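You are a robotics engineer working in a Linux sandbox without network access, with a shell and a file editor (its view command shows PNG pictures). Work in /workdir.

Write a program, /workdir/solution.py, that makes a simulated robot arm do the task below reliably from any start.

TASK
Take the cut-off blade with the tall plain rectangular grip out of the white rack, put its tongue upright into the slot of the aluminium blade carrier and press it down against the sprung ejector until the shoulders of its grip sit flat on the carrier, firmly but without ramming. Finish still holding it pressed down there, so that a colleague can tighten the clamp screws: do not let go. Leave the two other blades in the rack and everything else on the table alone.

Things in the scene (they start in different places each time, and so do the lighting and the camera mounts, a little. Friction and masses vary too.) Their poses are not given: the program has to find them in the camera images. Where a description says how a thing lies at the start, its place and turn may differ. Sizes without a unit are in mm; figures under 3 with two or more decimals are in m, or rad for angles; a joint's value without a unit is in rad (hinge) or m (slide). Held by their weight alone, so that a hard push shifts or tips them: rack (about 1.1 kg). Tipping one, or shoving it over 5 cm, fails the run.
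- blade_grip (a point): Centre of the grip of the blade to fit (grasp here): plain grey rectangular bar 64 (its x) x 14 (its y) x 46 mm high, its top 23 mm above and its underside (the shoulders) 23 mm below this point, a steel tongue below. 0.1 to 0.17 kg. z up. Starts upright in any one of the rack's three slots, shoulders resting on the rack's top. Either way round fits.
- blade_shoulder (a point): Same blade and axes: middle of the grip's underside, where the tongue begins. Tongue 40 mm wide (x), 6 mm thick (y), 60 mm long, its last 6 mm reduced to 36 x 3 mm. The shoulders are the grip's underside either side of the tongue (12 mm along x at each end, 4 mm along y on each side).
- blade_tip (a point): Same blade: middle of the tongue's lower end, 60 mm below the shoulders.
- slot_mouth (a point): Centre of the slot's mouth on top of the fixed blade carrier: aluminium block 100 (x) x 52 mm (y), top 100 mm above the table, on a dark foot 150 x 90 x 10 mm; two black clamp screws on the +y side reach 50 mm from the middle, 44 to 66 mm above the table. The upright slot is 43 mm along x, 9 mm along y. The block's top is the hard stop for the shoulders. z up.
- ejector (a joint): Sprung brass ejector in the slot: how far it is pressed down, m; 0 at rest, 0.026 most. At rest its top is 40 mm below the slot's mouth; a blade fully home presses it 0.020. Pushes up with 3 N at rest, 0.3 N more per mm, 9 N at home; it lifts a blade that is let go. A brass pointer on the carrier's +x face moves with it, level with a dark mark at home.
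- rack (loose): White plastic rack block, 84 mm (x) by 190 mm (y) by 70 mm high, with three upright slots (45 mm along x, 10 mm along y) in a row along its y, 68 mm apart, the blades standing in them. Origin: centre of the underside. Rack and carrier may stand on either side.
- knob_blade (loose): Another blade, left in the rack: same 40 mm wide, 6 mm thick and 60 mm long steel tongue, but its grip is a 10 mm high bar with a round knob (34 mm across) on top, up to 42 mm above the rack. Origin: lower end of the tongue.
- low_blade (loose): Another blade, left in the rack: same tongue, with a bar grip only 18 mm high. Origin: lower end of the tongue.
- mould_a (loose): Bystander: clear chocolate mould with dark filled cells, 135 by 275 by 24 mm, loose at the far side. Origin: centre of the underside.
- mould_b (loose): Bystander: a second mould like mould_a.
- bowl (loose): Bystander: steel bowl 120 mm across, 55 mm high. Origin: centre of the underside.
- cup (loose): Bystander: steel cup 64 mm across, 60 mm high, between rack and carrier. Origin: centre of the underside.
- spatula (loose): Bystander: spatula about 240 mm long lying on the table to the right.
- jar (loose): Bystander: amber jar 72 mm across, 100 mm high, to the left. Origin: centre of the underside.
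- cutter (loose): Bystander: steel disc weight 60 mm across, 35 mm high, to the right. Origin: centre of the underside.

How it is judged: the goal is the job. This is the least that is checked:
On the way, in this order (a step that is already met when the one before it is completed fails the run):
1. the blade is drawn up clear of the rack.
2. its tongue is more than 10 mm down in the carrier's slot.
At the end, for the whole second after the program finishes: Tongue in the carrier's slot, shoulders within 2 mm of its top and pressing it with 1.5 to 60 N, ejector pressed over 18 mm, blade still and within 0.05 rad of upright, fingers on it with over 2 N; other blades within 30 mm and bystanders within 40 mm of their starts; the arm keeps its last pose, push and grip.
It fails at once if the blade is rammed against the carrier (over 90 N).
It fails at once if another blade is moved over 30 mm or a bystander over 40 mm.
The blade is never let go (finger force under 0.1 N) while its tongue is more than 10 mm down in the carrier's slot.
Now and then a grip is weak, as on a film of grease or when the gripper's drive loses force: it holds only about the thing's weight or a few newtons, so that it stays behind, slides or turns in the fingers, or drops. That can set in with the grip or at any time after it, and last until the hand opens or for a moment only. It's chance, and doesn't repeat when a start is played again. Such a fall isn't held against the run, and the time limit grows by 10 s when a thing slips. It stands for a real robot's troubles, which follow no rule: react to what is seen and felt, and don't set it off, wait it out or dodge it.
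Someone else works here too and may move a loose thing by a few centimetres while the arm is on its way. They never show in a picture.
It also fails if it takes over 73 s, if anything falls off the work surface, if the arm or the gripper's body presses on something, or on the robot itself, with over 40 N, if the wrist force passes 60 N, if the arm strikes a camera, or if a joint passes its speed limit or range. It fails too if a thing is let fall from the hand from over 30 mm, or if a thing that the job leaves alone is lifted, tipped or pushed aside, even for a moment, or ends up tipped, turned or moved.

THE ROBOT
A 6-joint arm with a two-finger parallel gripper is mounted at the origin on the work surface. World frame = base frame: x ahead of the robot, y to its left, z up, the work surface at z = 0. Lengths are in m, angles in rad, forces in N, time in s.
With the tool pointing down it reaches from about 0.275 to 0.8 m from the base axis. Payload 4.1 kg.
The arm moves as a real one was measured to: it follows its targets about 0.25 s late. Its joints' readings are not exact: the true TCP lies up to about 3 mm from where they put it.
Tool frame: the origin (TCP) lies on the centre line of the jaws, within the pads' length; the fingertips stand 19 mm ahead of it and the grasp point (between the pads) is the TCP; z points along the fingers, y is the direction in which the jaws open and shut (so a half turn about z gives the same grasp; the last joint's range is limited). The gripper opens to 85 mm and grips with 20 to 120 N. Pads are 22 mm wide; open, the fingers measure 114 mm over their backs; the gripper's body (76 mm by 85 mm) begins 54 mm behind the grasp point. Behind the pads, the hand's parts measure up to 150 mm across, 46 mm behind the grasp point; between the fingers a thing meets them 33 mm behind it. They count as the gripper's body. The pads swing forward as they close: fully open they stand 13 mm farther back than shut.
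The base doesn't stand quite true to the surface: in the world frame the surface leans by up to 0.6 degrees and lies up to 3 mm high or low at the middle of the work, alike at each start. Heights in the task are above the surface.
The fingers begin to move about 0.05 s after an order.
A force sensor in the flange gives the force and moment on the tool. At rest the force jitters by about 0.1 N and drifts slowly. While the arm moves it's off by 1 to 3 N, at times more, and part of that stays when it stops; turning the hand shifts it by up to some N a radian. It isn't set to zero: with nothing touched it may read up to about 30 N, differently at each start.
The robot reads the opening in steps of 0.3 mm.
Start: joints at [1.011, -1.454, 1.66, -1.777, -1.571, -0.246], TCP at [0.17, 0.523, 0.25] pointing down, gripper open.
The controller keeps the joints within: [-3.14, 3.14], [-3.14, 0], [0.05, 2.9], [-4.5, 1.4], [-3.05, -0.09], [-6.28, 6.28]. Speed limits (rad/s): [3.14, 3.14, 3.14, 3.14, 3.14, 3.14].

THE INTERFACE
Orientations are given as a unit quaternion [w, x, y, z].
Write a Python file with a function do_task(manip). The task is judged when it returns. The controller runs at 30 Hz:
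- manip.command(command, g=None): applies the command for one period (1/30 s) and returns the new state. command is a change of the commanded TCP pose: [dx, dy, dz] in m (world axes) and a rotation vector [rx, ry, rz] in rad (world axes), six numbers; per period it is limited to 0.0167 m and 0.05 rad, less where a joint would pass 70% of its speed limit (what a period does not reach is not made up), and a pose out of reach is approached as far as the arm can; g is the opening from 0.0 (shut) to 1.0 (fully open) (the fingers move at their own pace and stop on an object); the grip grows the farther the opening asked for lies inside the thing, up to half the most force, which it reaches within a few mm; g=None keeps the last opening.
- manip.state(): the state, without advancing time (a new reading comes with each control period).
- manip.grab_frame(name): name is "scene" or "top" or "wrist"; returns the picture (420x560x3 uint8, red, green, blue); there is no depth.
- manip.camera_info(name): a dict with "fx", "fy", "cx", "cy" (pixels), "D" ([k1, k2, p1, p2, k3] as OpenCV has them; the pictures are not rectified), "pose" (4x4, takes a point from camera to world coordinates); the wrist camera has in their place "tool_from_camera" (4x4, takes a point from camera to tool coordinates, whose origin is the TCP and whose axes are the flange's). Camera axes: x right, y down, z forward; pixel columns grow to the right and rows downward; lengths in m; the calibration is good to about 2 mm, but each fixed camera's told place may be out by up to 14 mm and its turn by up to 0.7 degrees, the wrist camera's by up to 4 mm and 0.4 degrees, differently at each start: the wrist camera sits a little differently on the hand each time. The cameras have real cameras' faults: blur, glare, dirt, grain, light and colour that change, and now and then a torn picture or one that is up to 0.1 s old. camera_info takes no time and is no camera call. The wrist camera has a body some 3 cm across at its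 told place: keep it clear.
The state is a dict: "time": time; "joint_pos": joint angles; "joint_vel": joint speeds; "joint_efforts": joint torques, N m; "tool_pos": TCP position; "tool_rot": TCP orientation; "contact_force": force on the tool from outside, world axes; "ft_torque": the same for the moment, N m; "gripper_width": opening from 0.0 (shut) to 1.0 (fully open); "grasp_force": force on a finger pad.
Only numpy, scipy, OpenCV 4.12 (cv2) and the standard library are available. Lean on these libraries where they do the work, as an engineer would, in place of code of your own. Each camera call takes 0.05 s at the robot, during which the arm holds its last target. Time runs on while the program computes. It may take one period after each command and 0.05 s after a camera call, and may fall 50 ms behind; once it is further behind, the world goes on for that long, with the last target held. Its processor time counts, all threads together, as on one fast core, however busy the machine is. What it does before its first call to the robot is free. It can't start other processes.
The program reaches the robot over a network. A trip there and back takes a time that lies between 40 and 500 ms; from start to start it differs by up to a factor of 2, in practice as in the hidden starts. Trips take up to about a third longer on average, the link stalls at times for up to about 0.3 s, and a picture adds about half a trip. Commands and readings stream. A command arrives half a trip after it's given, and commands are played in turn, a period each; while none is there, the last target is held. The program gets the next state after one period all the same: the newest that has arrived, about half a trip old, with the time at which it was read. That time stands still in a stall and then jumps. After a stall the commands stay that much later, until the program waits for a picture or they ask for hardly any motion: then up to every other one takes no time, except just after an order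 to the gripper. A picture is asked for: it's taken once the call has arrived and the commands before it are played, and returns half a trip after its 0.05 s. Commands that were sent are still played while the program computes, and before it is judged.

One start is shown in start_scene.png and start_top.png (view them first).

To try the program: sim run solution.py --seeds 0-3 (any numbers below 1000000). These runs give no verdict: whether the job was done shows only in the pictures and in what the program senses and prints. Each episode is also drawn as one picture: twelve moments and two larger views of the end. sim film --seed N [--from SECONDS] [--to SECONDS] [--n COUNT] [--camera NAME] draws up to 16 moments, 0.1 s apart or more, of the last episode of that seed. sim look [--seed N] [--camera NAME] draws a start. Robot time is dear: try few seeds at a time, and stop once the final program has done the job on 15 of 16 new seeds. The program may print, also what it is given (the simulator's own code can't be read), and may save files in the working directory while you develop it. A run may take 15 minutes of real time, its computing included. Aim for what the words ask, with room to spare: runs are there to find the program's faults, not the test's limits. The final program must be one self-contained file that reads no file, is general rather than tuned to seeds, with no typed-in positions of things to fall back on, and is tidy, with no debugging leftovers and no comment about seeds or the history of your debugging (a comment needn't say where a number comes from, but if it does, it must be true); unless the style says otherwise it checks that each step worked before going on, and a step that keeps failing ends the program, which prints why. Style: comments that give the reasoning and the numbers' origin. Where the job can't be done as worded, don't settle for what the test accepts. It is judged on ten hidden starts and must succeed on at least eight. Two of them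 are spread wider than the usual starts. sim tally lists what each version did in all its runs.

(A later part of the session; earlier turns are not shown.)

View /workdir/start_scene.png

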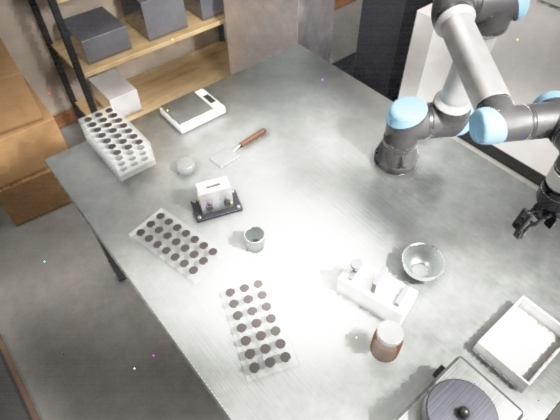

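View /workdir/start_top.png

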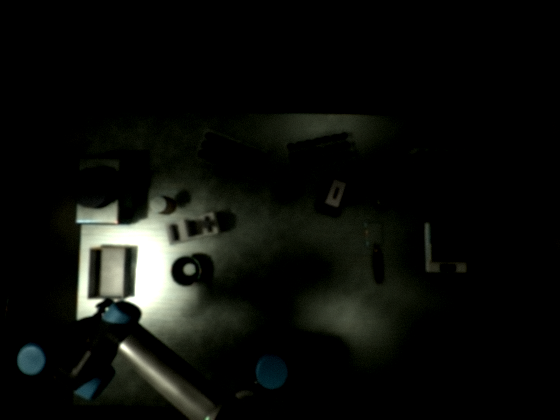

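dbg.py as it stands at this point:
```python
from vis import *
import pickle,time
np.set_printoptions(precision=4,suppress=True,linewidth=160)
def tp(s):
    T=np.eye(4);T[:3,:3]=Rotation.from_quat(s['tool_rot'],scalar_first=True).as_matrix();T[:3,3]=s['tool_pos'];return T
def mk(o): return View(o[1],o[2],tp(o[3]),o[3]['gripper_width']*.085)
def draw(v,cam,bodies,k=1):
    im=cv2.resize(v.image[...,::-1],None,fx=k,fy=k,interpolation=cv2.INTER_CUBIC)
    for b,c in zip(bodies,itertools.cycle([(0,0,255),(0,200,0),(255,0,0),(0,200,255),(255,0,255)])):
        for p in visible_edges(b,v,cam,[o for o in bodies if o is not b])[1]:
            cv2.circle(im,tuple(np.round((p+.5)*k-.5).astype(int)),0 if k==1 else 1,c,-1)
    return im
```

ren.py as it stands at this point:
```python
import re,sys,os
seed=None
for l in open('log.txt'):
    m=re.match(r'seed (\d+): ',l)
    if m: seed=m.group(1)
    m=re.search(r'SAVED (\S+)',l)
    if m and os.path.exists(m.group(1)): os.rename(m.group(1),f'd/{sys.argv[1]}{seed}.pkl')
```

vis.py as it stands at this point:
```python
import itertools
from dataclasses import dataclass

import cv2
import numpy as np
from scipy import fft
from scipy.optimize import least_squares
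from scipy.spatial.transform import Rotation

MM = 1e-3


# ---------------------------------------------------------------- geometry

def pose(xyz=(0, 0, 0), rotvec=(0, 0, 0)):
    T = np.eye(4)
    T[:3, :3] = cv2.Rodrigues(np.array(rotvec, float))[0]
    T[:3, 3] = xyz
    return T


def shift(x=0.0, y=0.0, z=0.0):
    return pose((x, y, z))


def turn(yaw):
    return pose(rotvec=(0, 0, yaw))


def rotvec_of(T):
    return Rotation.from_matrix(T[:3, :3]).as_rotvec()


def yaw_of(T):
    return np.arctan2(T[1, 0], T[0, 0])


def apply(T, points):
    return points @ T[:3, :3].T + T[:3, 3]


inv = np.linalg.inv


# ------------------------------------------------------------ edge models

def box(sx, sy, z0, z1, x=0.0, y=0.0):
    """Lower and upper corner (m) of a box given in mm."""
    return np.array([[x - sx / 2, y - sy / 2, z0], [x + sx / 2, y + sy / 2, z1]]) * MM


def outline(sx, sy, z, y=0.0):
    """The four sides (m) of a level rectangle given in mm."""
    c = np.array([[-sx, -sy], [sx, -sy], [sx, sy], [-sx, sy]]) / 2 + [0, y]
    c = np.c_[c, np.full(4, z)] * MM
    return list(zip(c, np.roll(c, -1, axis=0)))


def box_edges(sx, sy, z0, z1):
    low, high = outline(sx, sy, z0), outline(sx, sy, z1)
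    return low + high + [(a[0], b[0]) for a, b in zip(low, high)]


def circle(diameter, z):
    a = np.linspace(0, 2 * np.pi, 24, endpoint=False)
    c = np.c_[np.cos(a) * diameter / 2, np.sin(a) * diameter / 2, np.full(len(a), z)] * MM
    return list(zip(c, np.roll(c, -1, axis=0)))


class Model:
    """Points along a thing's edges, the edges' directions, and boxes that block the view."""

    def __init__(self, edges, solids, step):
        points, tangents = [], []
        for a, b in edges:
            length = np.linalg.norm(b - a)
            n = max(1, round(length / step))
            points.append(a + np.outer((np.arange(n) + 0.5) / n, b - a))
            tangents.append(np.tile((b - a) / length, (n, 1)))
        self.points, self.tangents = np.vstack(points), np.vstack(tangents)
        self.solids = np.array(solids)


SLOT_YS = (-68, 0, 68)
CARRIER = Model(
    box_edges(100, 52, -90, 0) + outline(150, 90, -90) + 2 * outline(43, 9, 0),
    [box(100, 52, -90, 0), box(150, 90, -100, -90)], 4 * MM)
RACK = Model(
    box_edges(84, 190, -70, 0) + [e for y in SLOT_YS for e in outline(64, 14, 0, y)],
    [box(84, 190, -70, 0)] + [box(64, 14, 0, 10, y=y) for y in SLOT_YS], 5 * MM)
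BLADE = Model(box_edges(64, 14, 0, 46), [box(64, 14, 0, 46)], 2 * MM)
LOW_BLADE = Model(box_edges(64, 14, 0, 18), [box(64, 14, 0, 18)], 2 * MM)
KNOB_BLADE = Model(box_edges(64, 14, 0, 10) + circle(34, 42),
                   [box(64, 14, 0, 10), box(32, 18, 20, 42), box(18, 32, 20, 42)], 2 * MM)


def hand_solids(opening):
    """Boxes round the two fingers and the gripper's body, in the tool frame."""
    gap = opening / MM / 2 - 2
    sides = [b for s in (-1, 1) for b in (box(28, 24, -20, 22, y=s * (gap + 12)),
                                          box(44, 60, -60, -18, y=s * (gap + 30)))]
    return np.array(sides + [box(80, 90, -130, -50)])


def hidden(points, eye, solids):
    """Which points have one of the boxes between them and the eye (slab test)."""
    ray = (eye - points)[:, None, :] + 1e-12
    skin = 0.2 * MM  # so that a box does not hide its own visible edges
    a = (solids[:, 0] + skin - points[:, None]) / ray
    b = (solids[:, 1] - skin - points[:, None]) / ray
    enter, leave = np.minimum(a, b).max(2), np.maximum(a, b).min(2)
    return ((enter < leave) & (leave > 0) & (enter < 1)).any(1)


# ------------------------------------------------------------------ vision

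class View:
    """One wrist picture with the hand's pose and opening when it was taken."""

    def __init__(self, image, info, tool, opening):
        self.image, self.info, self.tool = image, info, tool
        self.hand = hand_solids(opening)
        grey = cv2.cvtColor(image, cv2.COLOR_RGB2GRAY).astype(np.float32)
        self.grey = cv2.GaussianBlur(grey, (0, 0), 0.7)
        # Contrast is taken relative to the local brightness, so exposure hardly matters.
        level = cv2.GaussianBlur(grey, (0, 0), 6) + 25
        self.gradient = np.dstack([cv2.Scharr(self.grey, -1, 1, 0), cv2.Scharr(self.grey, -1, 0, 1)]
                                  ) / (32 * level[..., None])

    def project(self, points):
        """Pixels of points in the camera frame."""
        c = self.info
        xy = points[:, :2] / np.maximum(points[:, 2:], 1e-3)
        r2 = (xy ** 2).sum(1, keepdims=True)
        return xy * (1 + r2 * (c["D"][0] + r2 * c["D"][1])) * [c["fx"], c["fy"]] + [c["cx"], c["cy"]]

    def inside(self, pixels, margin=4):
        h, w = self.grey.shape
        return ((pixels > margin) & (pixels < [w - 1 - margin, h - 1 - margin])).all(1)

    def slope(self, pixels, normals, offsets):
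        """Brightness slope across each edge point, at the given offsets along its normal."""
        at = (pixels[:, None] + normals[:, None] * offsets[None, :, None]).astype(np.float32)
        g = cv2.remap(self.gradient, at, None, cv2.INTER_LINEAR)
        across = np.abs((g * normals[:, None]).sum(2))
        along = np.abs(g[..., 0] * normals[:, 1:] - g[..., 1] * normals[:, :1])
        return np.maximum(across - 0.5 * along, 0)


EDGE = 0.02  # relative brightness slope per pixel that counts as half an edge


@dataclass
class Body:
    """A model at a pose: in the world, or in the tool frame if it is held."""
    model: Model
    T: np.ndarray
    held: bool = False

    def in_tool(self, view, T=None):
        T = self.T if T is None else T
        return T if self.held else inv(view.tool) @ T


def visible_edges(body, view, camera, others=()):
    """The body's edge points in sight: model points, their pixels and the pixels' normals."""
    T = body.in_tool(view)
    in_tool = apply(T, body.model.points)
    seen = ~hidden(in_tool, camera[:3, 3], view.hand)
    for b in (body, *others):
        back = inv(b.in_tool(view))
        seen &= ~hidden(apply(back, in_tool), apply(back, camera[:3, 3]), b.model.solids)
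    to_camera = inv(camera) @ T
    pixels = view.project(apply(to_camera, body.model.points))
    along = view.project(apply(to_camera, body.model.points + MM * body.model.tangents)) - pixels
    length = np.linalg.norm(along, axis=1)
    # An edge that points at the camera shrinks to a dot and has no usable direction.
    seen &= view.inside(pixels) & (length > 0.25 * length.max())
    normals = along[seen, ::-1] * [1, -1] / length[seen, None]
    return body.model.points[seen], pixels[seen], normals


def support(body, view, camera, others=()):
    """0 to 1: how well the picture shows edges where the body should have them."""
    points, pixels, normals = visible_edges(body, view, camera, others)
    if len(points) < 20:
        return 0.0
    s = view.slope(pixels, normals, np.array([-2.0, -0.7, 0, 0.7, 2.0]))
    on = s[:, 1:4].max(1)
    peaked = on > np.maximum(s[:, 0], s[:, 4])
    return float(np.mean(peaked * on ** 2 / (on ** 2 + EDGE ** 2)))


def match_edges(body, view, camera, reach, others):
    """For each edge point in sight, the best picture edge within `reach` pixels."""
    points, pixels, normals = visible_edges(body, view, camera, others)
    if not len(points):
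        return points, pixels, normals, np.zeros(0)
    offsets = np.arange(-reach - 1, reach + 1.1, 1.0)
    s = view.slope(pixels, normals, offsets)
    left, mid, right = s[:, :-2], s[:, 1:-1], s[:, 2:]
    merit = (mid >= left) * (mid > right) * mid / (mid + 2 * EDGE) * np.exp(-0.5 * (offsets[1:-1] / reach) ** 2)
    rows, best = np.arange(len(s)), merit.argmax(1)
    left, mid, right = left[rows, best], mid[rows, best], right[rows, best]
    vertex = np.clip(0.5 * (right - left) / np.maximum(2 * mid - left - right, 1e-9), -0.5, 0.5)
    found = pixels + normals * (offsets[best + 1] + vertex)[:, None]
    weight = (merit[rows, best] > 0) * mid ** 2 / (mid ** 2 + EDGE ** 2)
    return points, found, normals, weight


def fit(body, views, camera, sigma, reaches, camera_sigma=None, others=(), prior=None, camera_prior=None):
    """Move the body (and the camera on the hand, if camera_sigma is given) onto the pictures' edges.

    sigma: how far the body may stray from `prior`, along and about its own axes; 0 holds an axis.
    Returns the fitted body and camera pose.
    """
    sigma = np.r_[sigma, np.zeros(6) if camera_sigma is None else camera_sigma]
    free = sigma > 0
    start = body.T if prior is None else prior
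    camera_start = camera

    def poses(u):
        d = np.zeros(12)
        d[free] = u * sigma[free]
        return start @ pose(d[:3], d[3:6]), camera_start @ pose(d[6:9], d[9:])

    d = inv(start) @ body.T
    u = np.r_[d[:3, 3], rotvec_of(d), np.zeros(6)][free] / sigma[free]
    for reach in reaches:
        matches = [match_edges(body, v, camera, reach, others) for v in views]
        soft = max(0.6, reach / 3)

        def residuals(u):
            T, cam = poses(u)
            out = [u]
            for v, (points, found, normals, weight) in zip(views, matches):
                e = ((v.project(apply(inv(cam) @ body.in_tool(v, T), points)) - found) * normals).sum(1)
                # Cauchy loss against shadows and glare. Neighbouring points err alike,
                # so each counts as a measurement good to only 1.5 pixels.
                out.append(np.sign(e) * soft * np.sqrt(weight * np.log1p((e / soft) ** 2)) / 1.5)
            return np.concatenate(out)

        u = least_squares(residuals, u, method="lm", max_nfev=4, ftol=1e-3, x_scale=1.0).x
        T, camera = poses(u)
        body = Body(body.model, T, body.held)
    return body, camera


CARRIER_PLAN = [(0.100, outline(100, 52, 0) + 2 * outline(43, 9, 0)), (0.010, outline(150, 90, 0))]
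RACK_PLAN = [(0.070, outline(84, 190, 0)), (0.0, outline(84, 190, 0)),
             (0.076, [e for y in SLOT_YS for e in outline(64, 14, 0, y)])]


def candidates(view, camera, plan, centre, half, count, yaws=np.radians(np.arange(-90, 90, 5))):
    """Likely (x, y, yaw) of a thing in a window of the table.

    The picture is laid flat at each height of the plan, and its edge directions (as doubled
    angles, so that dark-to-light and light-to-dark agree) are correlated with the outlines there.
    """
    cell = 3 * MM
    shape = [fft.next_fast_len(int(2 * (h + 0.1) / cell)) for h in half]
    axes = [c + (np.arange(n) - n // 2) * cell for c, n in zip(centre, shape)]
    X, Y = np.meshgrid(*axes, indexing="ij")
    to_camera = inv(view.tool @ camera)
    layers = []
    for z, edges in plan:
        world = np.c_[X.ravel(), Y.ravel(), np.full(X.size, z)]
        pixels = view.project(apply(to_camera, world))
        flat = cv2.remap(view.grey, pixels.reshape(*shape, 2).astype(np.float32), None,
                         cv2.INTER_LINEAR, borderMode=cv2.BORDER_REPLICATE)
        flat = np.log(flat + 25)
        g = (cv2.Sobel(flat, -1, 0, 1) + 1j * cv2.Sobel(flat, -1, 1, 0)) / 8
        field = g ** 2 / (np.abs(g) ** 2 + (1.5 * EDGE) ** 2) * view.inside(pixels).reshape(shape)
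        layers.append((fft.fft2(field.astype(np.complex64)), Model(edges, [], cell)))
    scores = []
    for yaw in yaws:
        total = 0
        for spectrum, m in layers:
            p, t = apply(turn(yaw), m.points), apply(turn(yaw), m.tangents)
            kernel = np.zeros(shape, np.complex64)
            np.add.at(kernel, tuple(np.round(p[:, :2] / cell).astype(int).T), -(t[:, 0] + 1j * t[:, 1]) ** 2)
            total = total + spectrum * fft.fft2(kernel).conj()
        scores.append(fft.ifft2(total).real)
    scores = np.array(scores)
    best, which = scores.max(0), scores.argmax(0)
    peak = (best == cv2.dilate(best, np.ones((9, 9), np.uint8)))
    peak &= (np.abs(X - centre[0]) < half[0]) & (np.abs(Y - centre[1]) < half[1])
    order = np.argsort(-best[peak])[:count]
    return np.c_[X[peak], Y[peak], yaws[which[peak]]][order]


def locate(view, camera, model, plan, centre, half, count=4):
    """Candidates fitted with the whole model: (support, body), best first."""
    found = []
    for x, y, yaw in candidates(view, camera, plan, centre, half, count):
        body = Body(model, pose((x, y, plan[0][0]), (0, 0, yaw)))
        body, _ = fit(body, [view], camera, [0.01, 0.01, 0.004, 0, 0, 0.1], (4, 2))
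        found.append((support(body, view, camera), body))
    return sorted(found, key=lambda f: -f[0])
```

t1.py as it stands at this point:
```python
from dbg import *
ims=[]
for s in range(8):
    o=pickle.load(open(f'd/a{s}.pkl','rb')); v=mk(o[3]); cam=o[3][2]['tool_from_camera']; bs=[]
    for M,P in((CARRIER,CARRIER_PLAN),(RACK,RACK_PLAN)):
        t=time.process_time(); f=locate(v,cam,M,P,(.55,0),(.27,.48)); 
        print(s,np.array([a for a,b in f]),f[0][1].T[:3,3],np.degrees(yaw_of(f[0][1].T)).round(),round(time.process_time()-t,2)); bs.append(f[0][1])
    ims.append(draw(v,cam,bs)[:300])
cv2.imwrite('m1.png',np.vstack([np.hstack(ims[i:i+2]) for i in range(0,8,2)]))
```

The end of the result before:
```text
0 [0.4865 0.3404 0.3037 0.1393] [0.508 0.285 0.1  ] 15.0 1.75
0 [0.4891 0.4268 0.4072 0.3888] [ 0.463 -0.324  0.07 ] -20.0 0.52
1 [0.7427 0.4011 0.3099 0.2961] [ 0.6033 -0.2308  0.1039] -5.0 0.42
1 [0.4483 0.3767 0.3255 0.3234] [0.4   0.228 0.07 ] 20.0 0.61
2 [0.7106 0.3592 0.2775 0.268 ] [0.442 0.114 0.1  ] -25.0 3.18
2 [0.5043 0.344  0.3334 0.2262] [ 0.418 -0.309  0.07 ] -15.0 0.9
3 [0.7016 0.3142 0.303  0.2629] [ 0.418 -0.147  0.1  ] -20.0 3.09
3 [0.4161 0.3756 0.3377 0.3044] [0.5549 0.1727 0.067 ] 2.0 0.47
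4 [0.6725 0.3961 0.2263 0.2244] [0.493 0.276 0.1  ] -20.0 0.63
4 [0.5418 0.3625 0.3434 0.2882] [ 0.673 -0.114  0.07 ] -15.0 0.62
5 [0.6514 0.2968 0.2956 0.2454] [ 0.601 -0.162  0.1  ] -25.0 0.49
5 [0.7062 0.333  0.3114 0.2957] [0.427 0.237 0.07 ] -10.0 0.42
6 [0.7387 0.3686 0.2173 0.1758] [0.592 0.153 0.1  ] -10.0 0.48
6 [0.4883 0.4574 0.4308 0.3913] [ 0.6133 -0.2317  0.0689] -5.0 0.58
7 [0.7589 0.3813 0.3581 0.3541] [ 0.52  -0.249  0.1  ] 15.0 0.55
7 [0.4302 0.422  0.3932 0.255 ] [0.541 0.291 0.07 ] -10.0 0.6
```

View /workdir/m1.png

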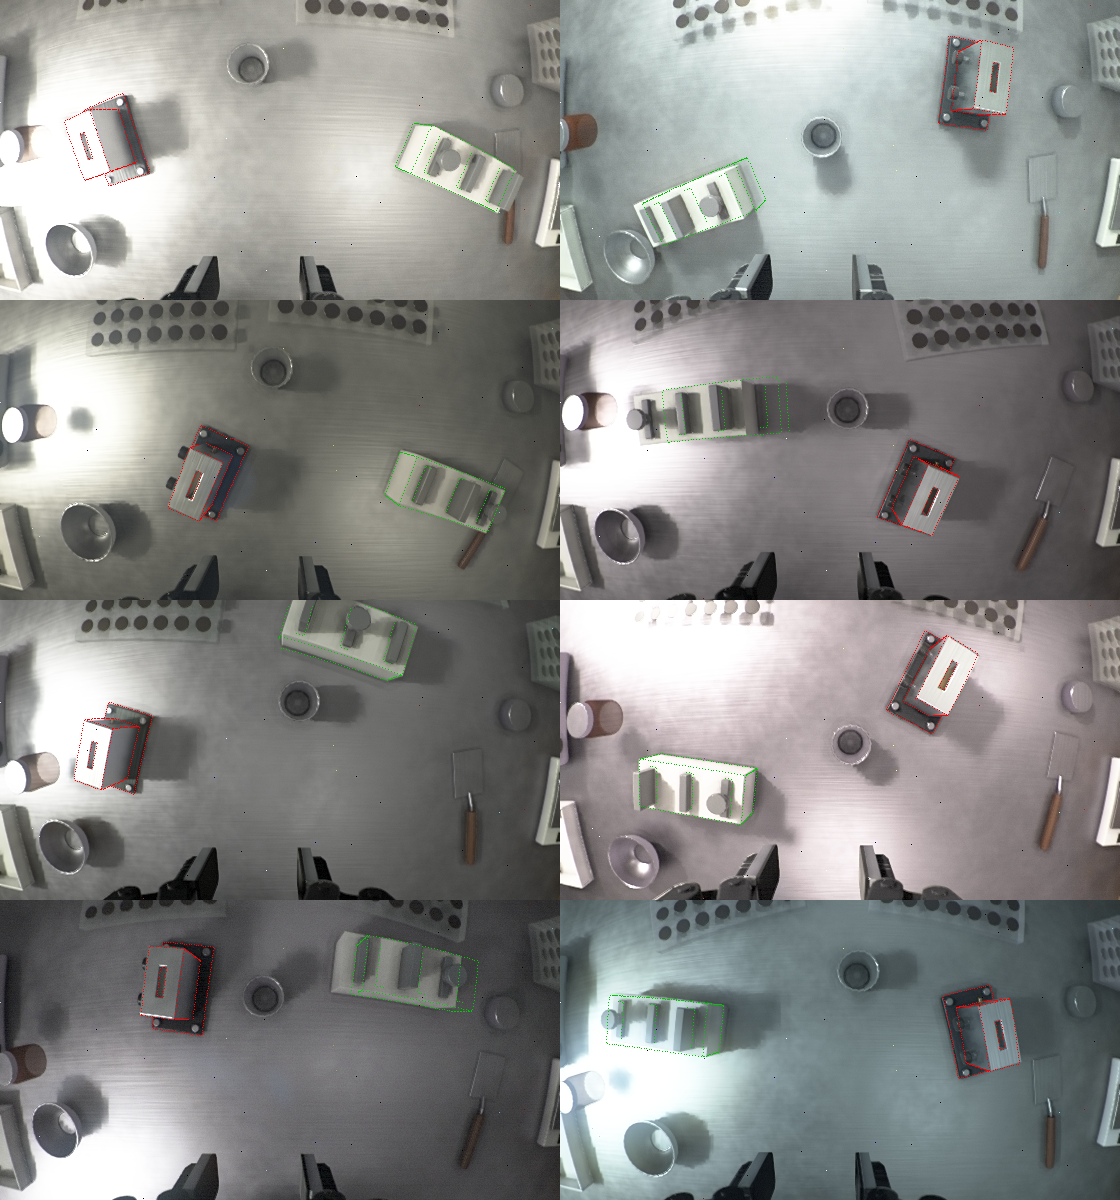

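```bash
cd /workdir; python3 - <<'E'
s=open('vis.py').read()
s=s.replace('''        def residuals(u):
            T, cam = poses(u)
            out = [u]
            for v, (points, found, normals, weight) in zip(views, matches):
                e = ((v.project(apply(inv(cam) @ body.in_tool(v, T), points)) - found) * normals).sum(1)
                # Cauchy loss against shadows and glare. Neighbouring points err alike,
                # so each counts as a measurement good to only 1.5 pixels.
                out.append(np.sign(e) * soft * np.sqrt(weight * np.log1p((e / soft) ** 2)) / 1.5)
            return np.concatenate(out)

        u = least_squares(residuals, u, method="lm", max_nfev=4, ftol=1e-3, x_scale=1.0).x
''','''        weight = np.concatenate([m[3] for m in matches])

        def errors(u):
            T, cam = poses(u)
            return np.concatenate([
                ((v.project(apply(inv(cam) @ body.in_tool(v, T), points)) - found) * normals).sum(1)
                for v, (points, found, normals, _) in zip(views, matches)])

        # Over a few pixels the errors are linear in the pose, so one Jacobian serves. They are
        # reweighted (Cauchy) against shadows and glare. Neighbouring points err alike, so each
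        # counts as a measurement good to only 1.5 pixels.
        if len(weight) < 10:
            break
        J, e, step = approx_fprime(u, errors, 1e-4), errors(u), np.zeros(len(u))
        for _ in range(8):
            w = weight / (1 + ((e + J @ step) / soft) ** 2) / 1.5 ** 2
            step = -np.linalg.solve((J.T * w) @ J + np.eye(len(u)), J.T @ (w * e) + u)
        u = u + step
''').replace('import least_squares','import approx_fprime').replace('MM = 1e-3','cv2.setNumThreads(1)\nMM = 1e-3')
s=s[:s.index('def locate(')]+'''
LEVEL = [0.01, 0.01, 0.003, 0, 0, 0.1]


def find_carrier(view, camera, centre, half):
    found = []
    for x, y, yaw in candidates(view, camera, CARRIER_PLAN, centre, half, 3):
        body, _ = fit(Body(CARRIER, pose((x, y, 0.100), (0, 0, yaw))), [view], camera, LEVEL, (4, 2))
        found.append((support(body, view, camera), body))
    return sorted(found, key=lambda f: -f[0])


def brightness(view, camera, body, points, others):
    """Grey values at those of the body's surface points that are in sight."""
    in_tool = apply(body.in_tool(view), points)
    pixels = view.project(apply(inv(camera), in_tool))
    seen = in_sight(in_tool, view, camera, others) & view.inside(pixels)
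    return view.grey[tuple(np.round(pixels[seen, ::-1]).astype(int).T)]


RACK_TOP = np.array([(x, y, 0) for x in np.linspace(-37, 37, 7) for y in (-88, -48, -34, -20, 20, 34, 48, 88)]) * MM
GRIP_CORE = np.array([(x, 0, 8) for x in np.linspace(-26, 26, 7)]) * MM


def rate_rack(rack, view, camera):
    table = np.array([[support(Body(m, rack.T @ shift(y=y * MM)), view, camera, slack=1.5) for y in SLOT_YS]
                      for m in BLADES])
    order = max(itertools.permutations(range(3)), key=lambda p: table[range(3), p].sum())
    blades = [Body(m, rack.T @ shift(y=SLOT_YS[i] * MM)) for m, i in zip(BLADES, order)]
    white = brightness(view, camera, rack, RACK_TOP, blades)
    grey = np.concatenate([brightness(view, camera, b, GRIP_CORE, []) for b in blades])
    contrast = np.mean(white[:, None] > 1.04 * grey) if len(white) and len(grey) else 0
    return np.array([support(rack, view, camera, blades), table[range(3), order].mean(), contrast]), blades


def find_rack(view, camera, centre, half):
    found = []
    for x, y, yaw in candidates(view, camera, RACK_PLAN, centre, half, 8):
        body, _ = fit(Body(RACK, pose((x, y, 0.070), (0, 0, yaw))), [view], camera, LEVEL, (4, 2))
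        sc, blades = rate_rack(body, view, camera)
        found.append((sc.mean(), body, blades, sc))
    return sorted(found, key=lambda f: -f[0])
'''
s=s.replace('''def visible_edges(''','''def in_sight(in_tool, view, camera, bodies):
    """Which points (tool frame) are hidden neither by the hand nor by one of the bodies."""
    seen = ~hidden(in_tool, camera[:3, 3], view.hand)
    for b in bodies:
        back = inv(b.in_tool(view))
        seen &= ~hidden(apply(back, in_tool), apply(back, camera[:3, 3]), b.model.solids)
    return seen


def visible_edges(''',1)
a=s.index("    in_tool = apply(T, body.model.points)\n"); b=s.index("    to_camera = inv(camera) @ T\n")
s=s[:a]+"    seen = in_sight(apply(T, body.model.points), view, camera, (body, *others))\n"+s[b:]
s=s.replace("others=()):\n    \"\"\"0 to 1","others=(), slack=0.7):\n    \"\"\"0 to 1").replace("[-2.0, -0.7, 0, 0.7, 2.0]","[-slack - 1.3, -slack, 0, slack, slack + 1.3]")
s=s.replace("\n\ndef hand_solids","BLADES = (BLADE, LOW_BLADE, KNOB_BLADE)\n\n\ndef hand_solids").replace("np.ones((9, 9)","np.ones((5, 5)")
s=s.replace("[(0.070, outline(84, 190, 0)), (0.0, outline(84, 190, 0)),\n             (0.076, [e for y in SLOT_YS for e in outline(64, 14, 0, y)])]","[(0.070, outline(84, 190, 0) + [e for y in SLOT_YS for e in outline(64, 14, 0, y)]),\n             (0.0, outline(84, 190, 0))]")
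open('vis.py','w').write(s)
E
cat > t1.py <<'E'
from dbg import *
ims=[]
for s in range(8):
    o=pickle.load(open(f'd/a{s}.pkl','rb')); v=mk(o[3]); cam=o[3][2]['tool_from_camera']; bs=[]
    for F in(find_carrier,find_rack):
        t=time.process_time(); f=F(v,cam,(.55,0),(.27,.48)); 
        print(s,np.array([a[0] for a in f]),f[0][1].T[:3,3],np.degrees(yaw_of(f[0][1].T)).round(),round(time.process_time()-t,2),f[0][3:]); bs.append(f[0][1])
    ims.append(draw(v,cam,bs+f[0][2])[:300])
cv2.imwrite('m1.png',np.vstack([np.hstack(ims[i:i+2]) for i in range(0,8,2)]))
E
OMP_NUM_THREADS=1 python3 t1.py
```

View /workdir/m1.png

```text
0 [0.5678 0.4086 0.3305] [0.5062 0.2859 0.0995] 13.0 0.73 ()
0 [0.8903 0.676  0.6659 0.6062 0.5086 0.4691 0.3042 0.2987] [ 0.4605 -0.3286  0.0706] -20.0 0.47 (array([0.8958, 0.7822, 0.9929]),)
1 [0.7152 0.3234 0.2905] [ 0.6035 -0.2314  0.1029] -5.0 0.27 ()
1 [0.9054 0.6467 0.5406 0.4746 0.4535 0.4172 0.388  0.3321] [0.3928 0.2486 0.0711] 18.0 0.45 (array([0.8632, 0.8529, 1.    ]),)
2 [0.7407 0.3147 0.2828] [0.4425 0.1143 0.1006] -26.0 0.33 ()
2 [0.856  0.6429 0.593  0.5073 0.5051 0.5047 0.4978 0.31  ] [ 0.4188 -0.3072  0.0706] -17.0 0.37 (array([0.8933, 0.7903, 0.8844]),)
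3 [0.7445 0.4863 0.3983] [ 0.4172 -0.1459  0.1025] -21.0 0.25 ()
3 [0.6174 0.6059 0.5784 0.5435 0.4047 0.3784 0.3639 0.2859] [0.553  0.2121 0.0701] 2.0 0.34 (array([0.4354, 0.5446, 0.8723]),)
4 [0.6593 0.3986 0.247 ] [0.4927 0.2763 0.101 ] -19.0 0.24 ()
4 [0.8271 0.5198 0.5094 0.4186 0.4024 0.3884 0.3212 0.314 ] [ 0.6748 -0.1177  0.0675] -17.0 0.39 (array([0.8737, 0.6647, 0.9428]),)
5 [0.8353 0.3593 0.356 ] [ 0.6005 -0.1633  0.0977] -27.0 0.31 ()
5 [0.8482 0.6077 0.5494 0.4514 0.4246 0.3947 0.3494 0.3026] [0.4263 0.2399 0.0678] -10.0 0.45 (array([0.7699, 0.8031, 0.9716]),)
6 [0.8251 0.3916 0.2961] [0.593  0.1536 0.1021] -10.0 0.88 ()
6 [0.779  0.4533 0.4507 0.3791 0.3687 0.3565 0.2967 0.2914] [ 0.6162 -0.1967  0.0704] -6.0 0.6 (array([0.7689, 0.6441, 0.924 ]),)
7 [0.789  0.4153 0.3969] [ 0.5202 -0.2483  0.101 ] 17.0 0.4 ()
7 [0.7139 0.5551 0.5074 0.4852 0.4437 0.3234 0.2855 0.2764] [0.5421 0.2845 0.0676] -11.0 0.6 (array([0.5926, 0.7671, 0.7822]),)
```

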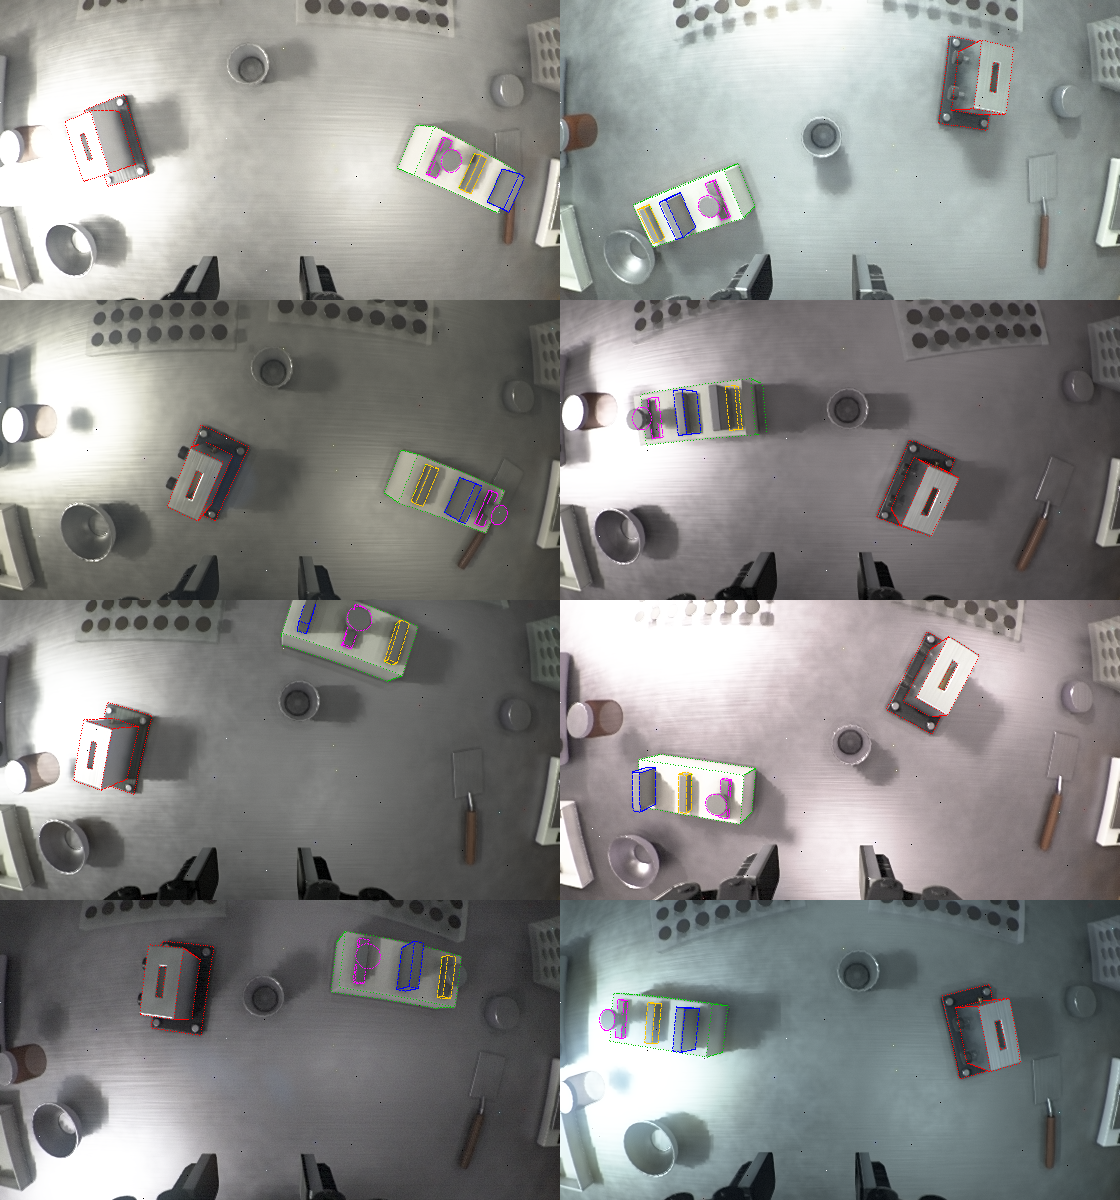

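```bash
cd /workdir; cat > mot.py <<'E'

# ------------------------------------------------------------------ motion

RATE = 30
FULL_OPENING = 85 * MM
DOWN = pose(rotvec=(np.pi, 0, 0))


class Arm:
    """Keeps track of the commanded pose, as the controller only takes changes of it."""

    def __init__(self, manip):
        self.manip = manip
        self.state = manip.state()
        self.target = self.tool
        self.info = manip.camera_info("wrist")
        self.camera = np.array(self.info["tool_from_camera"])

    @property
    def tool(self):
        T = shift(*self.state["tool_pos"])
        T[:3, :3] = Rotation.from_quat(self.state["tool_rot"], scalar_first=True).as_matrix()
        return T

    @property
    def opening(self):
        return self.state["gripper_width"] * FULL_OPENING

    def gap_to(self, T, start):
        return np.r_[T[:3, 3] - start[:3, 3], rotvec_of(T @ inv(start))]

    def step(self, T=None, opening=None):
        T = self.target if T is None else T
        g = None if opening is None else opening / FULL_OPENING
        self.state = self.manip.command(self.gap_to(T, self.target), g)
        self.target = T

    def wait(self, seconds):
        for _ in range(round(seconds * RATE)):
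            self.step()

    def path(self, goal, speed):
        start = self.target
        d = self.gap_to(goal, start)
        length = np.linalg.norm(d[:3])
        seconds = max(np.pi / 2 * length / speed, np.pi / 2 * np.linalg.norm(d[3:]) / 1.3, 2.2 * np.sqrt(length))
        n = int(seconds * RATE) + 1
        for s in (1 - np.cos(np.pi * np.arange(1, n + 1) / n)) / 2:
            T = pose(rotvec=s * d[3:]) @ start
            T[:3, 3] = start[:3, 3] + s * d[:3]
            yield T

    def move(self, goal, speed=0.4):
        for T in self.path(goal, speed):
            self.step(T)

    def settle(self):
        for _ in range(2 * RATE):
            d = self.gap_to(self.target, self.tool)
            if np.linalg.norm(d[:3]) < 0.5 * MM and np.linalg.norm(d[3:]) < 0.002:
                return
            self.step()
        self.target = self.tool

    def look(self):
        self.settle()
        image = self.manip.grab_frame("wrist")
        self.state = self.manip.state()
        return View(image, self.info, self.tool, self.opening)
E
cat > exp.py <<'E'

import pickle, time
def over(T, back, up, dyaw=0):
    return pose(T[:3,3],(0,0,yaw_of(T)+dyaw)) @ shift(-back,0,up) @ DOWN
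def do_task(m):
    np.set_printoptions(precision=4,suppress=True,linewidth=160)
    arm=Arm(m); rec={'views':[],'log':[]}
    def look(tag):
        v=arm.look(); rec['views'].append((tag,v.image,v.info,arm.state)); return v
    st=arm.step
    def step(*a,**k):
        st(*a,**k); rec['log'].append((arm.state,arm.target))
    arm.step=step
    def P(n,b,*x): print(round(arm.state['time'],1),n,b.T[:3,3]*1e3,np.degrees(rotvec_of(b.T)),*x)
    try:
        arm.step(opening=.046)
        arm.move(shift(.5,0,.42)@DOWN); v0=look('survey'); cam=arm.camera
        car=find_carrier(v0,cam,(.55,0),(.27,.48))[0][1]; rack=find_rack(v0,cam,(.55,0),(.27,.48))[0][1]
        vs=[v0]
        for d in (-.8,.8):
            arm.move(over(car.T,.06,.09,d)); v=look('car'); vs.append(v)
            c,_=fit(car,[v],cam,LEVEL,(8,4,2)); P('car1',c,support(c,v,cam))
        CS=[.0025]*3+[.005]*3
        car,cam=fit(car,vs,cam,[.01,.01,.003,.007,.007,.1],(8,4,2,2),CS); P('car',car,[support(car,v,cam) for v in vs])
        d=inv(arm.camera)@cam; print('cam',d[:3,3]*1e3,np.degrees(rotvec_of(d)))
        arm.move(over(rack.T,.06,.13)); v=look('rack')
        f=find_rack(v,cam,rack.T[:2,3],(.08,.08)); print([round(a[0],2) for a in f]); rack,bl=f[0][1:3]
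        rack,_=fit(rack,[v],cam,LEVEL,(2,2),others=bl); P('rack',rack)
        sc,bl=rate_rack(rack,v,cam)
        b,_=fit(bl[0],[v],cam,[.002,.002,.0005,0,0,.03],(4,2,2)); P('blade',b,support(b,v,cam))
        arm.move(over(b.T,0.02,.085)); v2=look('pre')
        b,_=fit(b,[v2],cam,[.002,.002,.0005,0,0,.03],(4,2,2)); P('blade',b,support(b,v2,cam))
        arm.move(over(b.T,0,.085))
        arm.move(over(b.T,0,.029),.1); v2=look('at')
        b2,_=fit(b,[v2],cam,[.002,.002,.0005,0,0,.03],(4,2,2)); P('blade',b2,support(b2,v2,cam))
        arm.step(opening=0); arm.wait(1.0); v=look('grip'); print(arm.opening,arm.state['grasp_force'])
        h=Body(BLADE,inv(arm.tool)@b.T,True); P('h0',h)
        h,_=fit(h,[v],cam,[.002,.002,.002,.005,.02,.01],(4,2,2)); P('h',h,support(h,v,cam))
        arm.move(shift(0,0,.135)@arm.target,.15); v=look('lift')
        h,_=fit(h,[v],cam,[.002,.002,.002,.005,.02,.01],(4,2,2)); P('h',h,support(h,v,cam))
        arm.move(over(car.T,0,.135),.3); arm.move(over(car.T,0,.105));v=look('hover')
        h,_=fit(h,[v],cam,[.002,.002,.002,.005,.02,.01],(4,2,2)); P('h',h,support(h,v,cam))
        car,_=fit(car,[v],cam,[.002,.002,.001,0,0,.01],(4,2,2),others=[h]); P('car',car,support(car,v,cam,[h]))
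        home=over(car.T,-h.T[0,3]*-1,h.T[2,3])
        arm.move(shift(0,0,.066)@home); arm.settle(); arm.wait(.3); f0=np.array(arm.state['contact_force'])
        i=0
        while True:
            z=arm.target[2,3]-home[2,3]
            sp=.005 if (z>.05 or z<.005) else .02
            if z<.005: sp=.002
            arm.step(shift(0,0,-sp/30)@arm.target); f=arm.state['contact_force']-f0; i+=1
            if f[2]>22 or z<-.01: break
        arm.wait(1); print('end',(arm.target[2,3]-home[2,3])*1e3,(arm.tool[2,3]-home[2,3])*1e3,arm.state['contact_force']-f0); look('end')
        rec['home']=home; rec['cam']=cam
    finally:
        name='d/s_%d.pkl'%(time.time_ns()%10**12); pickle.dump(rec,open(name,'wb')); print('SAVED',name)
E
cat vis.py mot.py exp.py > e1.py; sim run e1.py --seeds 0-2 > log.txt; python3 ren.py b; cat log.txt
```

```text
seed 0: stopped at 28.97 s: the force at the wrist passed 60 N (28.97 s, 0.61 s of it while the program computed)
  peaks (forces smoothed over 0.04 s; joint_speed as a share of its limit): {'wrist_N': 60.37, 'joint_speed': 0.44}
  printed:
    6.4 car1 [503.1703 287.8205  96.3101] [ 0.      0.     12.6271] 0.7465614601026933
    9.2 car1 [505.1324 283.0366  97.792 ] [ 0.      0.     12.5494] 0.7360970742328247
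    9.2 car [507.0384 286.2547  98.6111] [-0.0787  0.2971 13.2723] [0.5527755630409996, 0.7656367304768641, 0.738135690090077]
    cam [-0.9849 -2.9641 -2.076 ] [ 0.0448  0.3164 -0.5744]
    [np.float64(0.72), np.float64(0.57), np.float64(0.56), np.float64(0.54), np.float64(0.4), np.float64(0.37), np.float64(0.35), np.float64(0.28)]
    12.2 rack [ 466.5685 -328.2655   71.5965] [  0.       0.     -19.3397]
    12.2 blade [ 465.5797 -328.7006   71.5386] [  0.       0.     -19.9443] 0.7165934915007718
    13.7 blade [ 464.4042 -328.6619   71.5331] [  0.       0.     -19.6904] 0.48010235975605986
    15.7 blade [ 464.7743 -329.1344   71.4449] [  0.       0.     -21.3738] 0.6448086680624391
    0.011784543325526935 60.224915742874146
    16.9 h0 [-0.1171 -0.0807 29.2059] [-179.984     0.0016   -0.042 ]
    16.9 h [ 0.4491 -0.084  29.316 ] [-179.9872    0.0395   -0.1188] 0.5248314839964546
    19.2 h [ 0.057   0.6166 29.8417] [179.9683   0.1853   0.7752] 0.4331672967280907
    23.8 h [-0.0712  0.403  30.0064] [179.978    0.3187   0.6858] 0.5478351014129822
    23.8 car [506.8692 285.8833  98.4303] [-0.0789  0.297  13.2012] 0.7473969409164143
    SAVED d/s_221581309640.pkl
seed 1: ran (37.34 s, 0.73 s of it while the program computed)
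  peaks (forces smoothed over 0.04 s; joint_speed as a share of its limit): {'wrist_N': 29.98, 'joint_speed': 0.43}
  printed:
    6.1 car1 [ 605.0831 -231.9992  102.591 ] [ 0.      0.     -5.7294] 0.7129685696819018
    8.8 car1 [ 604.4893 -235.4962   98.2003] [ 0.      0.     -6.0212] 0.5016803160054648
    8.8 car [ 605.7079 -233.9008  102.1057] [ 0.4923  0.3649 -5.2449] [0.8095803069479631, 0.7099448157348799, 0.3333098569884779]
    cam [-0.8176 -1.8569 -1.073 ] [-0.162   0.3603 -0.1108]
    [np.float64(0.89), np.float64(0.37), np.float64(0.32), np.float64(0.31), np.float64(0.26), np.float64(0.2), np.float64(0.19), np.float64(0.16)]
    11.8 rack [389.7037 248.0123  68.4076] [ 0.      0.     17.6602]
    11.8 blade [388.483  247.8866  68.3655] [ 0.      0.     17.3315] 0.7812876848838571
    13.4 blade [388.8124 248.0346  68.3146] [ 0.      0.     16.7871] 0.694569019457818
    15.4 blade [388.4005 248.0969  68.4002] [ 0.      0.     16.1046] 0.6796020876048122
    0.013058548009367683 58.46264362335205
    16.6 h0 [-0.1114 -0.0593 29.1067] [-179.9925    0.0041   -0.0314]
    16.6 h [ 0.0543 -1.5217 28.4753] [-179.9187    0.0475    0.3724] 0.5116431506292142
    18.8 h [ 0.1407 -2.2253 27.8124] [-179.9005   -0.16      0.206 ] 0.5423773326343131
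    22.9 h [-0.2342 -2.9427 28.8294] [-179.9864    0.0139    0.395 ] 0.7087989646263272
    22.9 car [ 607.0337 -234.157   101.9271] [ 0.4931  0.3638 -5.0104] 0.7250921218763211
    end -2.2000000000008124 0.2937615480938238 [-10.8528   3.986   29.2264]
    SAVED d/s_238931346282.pkl
seed 2: stopped at 27.42 s: the force at the wrist passed 60 N (27.42 s, 0.91 s of it while the program computed)
  peaks (forces smoothed over 0.04 s; joint_speed as a share of its limit): {'wrist_N': 60.64, 'joint_speed': 0.49}
  printed:
    6.7 car1 [440.1811 120.3377  96.5838] [  0.       0.     -26.2922] 0.7972262411376129
    9.5 car1 [439.7987 113.4529  95.584 ] [  0.     0.   -26.37] 0.7260829884535682
    9.5 car [443.7087 116.6957  97.0643] [ -0.3399   0.283  -25.6638] [0.7361457977544379, 0.8374118983908276, 0.7505296668461552]
    cam [-2.0969 -3.9181 -2.9784] [-0.0249  0.1957 -0.6026]
    [np.float64(0.78), np.float64(0.59), np.float64(0.44), np.float64(0.43), np.float64(0.39), np.float64(0.38), np.float64(0.37), np.float64(0.29)]
    12.1 rack [ 427.2811 -304.0067   68.3432] [  0.      0.    -16.327]
    12.1 blade [ 446.035  -238.4497   68.3419] [  0.       0.     -16.6284] 0.5084786908606513
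    13.8 blade [ 445.6358 -238.6305   68.3787] [  0.       0.     -15.1528] 0.501335699359174
    15.8 blade [ 445.4149 -238.9753   68.3786] [  0.       0.     -15.1576] 0.44281022045343305
    0.01210304449648712 60.36012589931488
    17.1 h0 [-0.125  -0.2653 29.2309] [-179.9607    0.0163   -0.0431]
    17.1 h [-0.4185 -0.1928 29.5909] [-179.8227   -0.1435    0.3025] 0.6074228555877926
    19.4 h [-1.9393 -0.7544 29.5631] [-179.718    -0.1887    0.4487] 0.4705686451693166
    22.5 h [-1.847  -0.7428 29.2465] [-179.5661   -0.3712    0.4883] 0.6747300155684475
    22.5 car [443.5665 117.2626  97.2003] [ -0.3401   0.2827 -25.757 ] 0.7129394485229209
    SAVED d/s_219245219999.pkl
seed 0 drawn, picture: /workdir/pics/film_12_0.png
seed 1 drawn, picture: /workdir/pics/film_12_1.png
seed 2 drawn, picture: /workdir/pics/film_12_2.png
3 run
```

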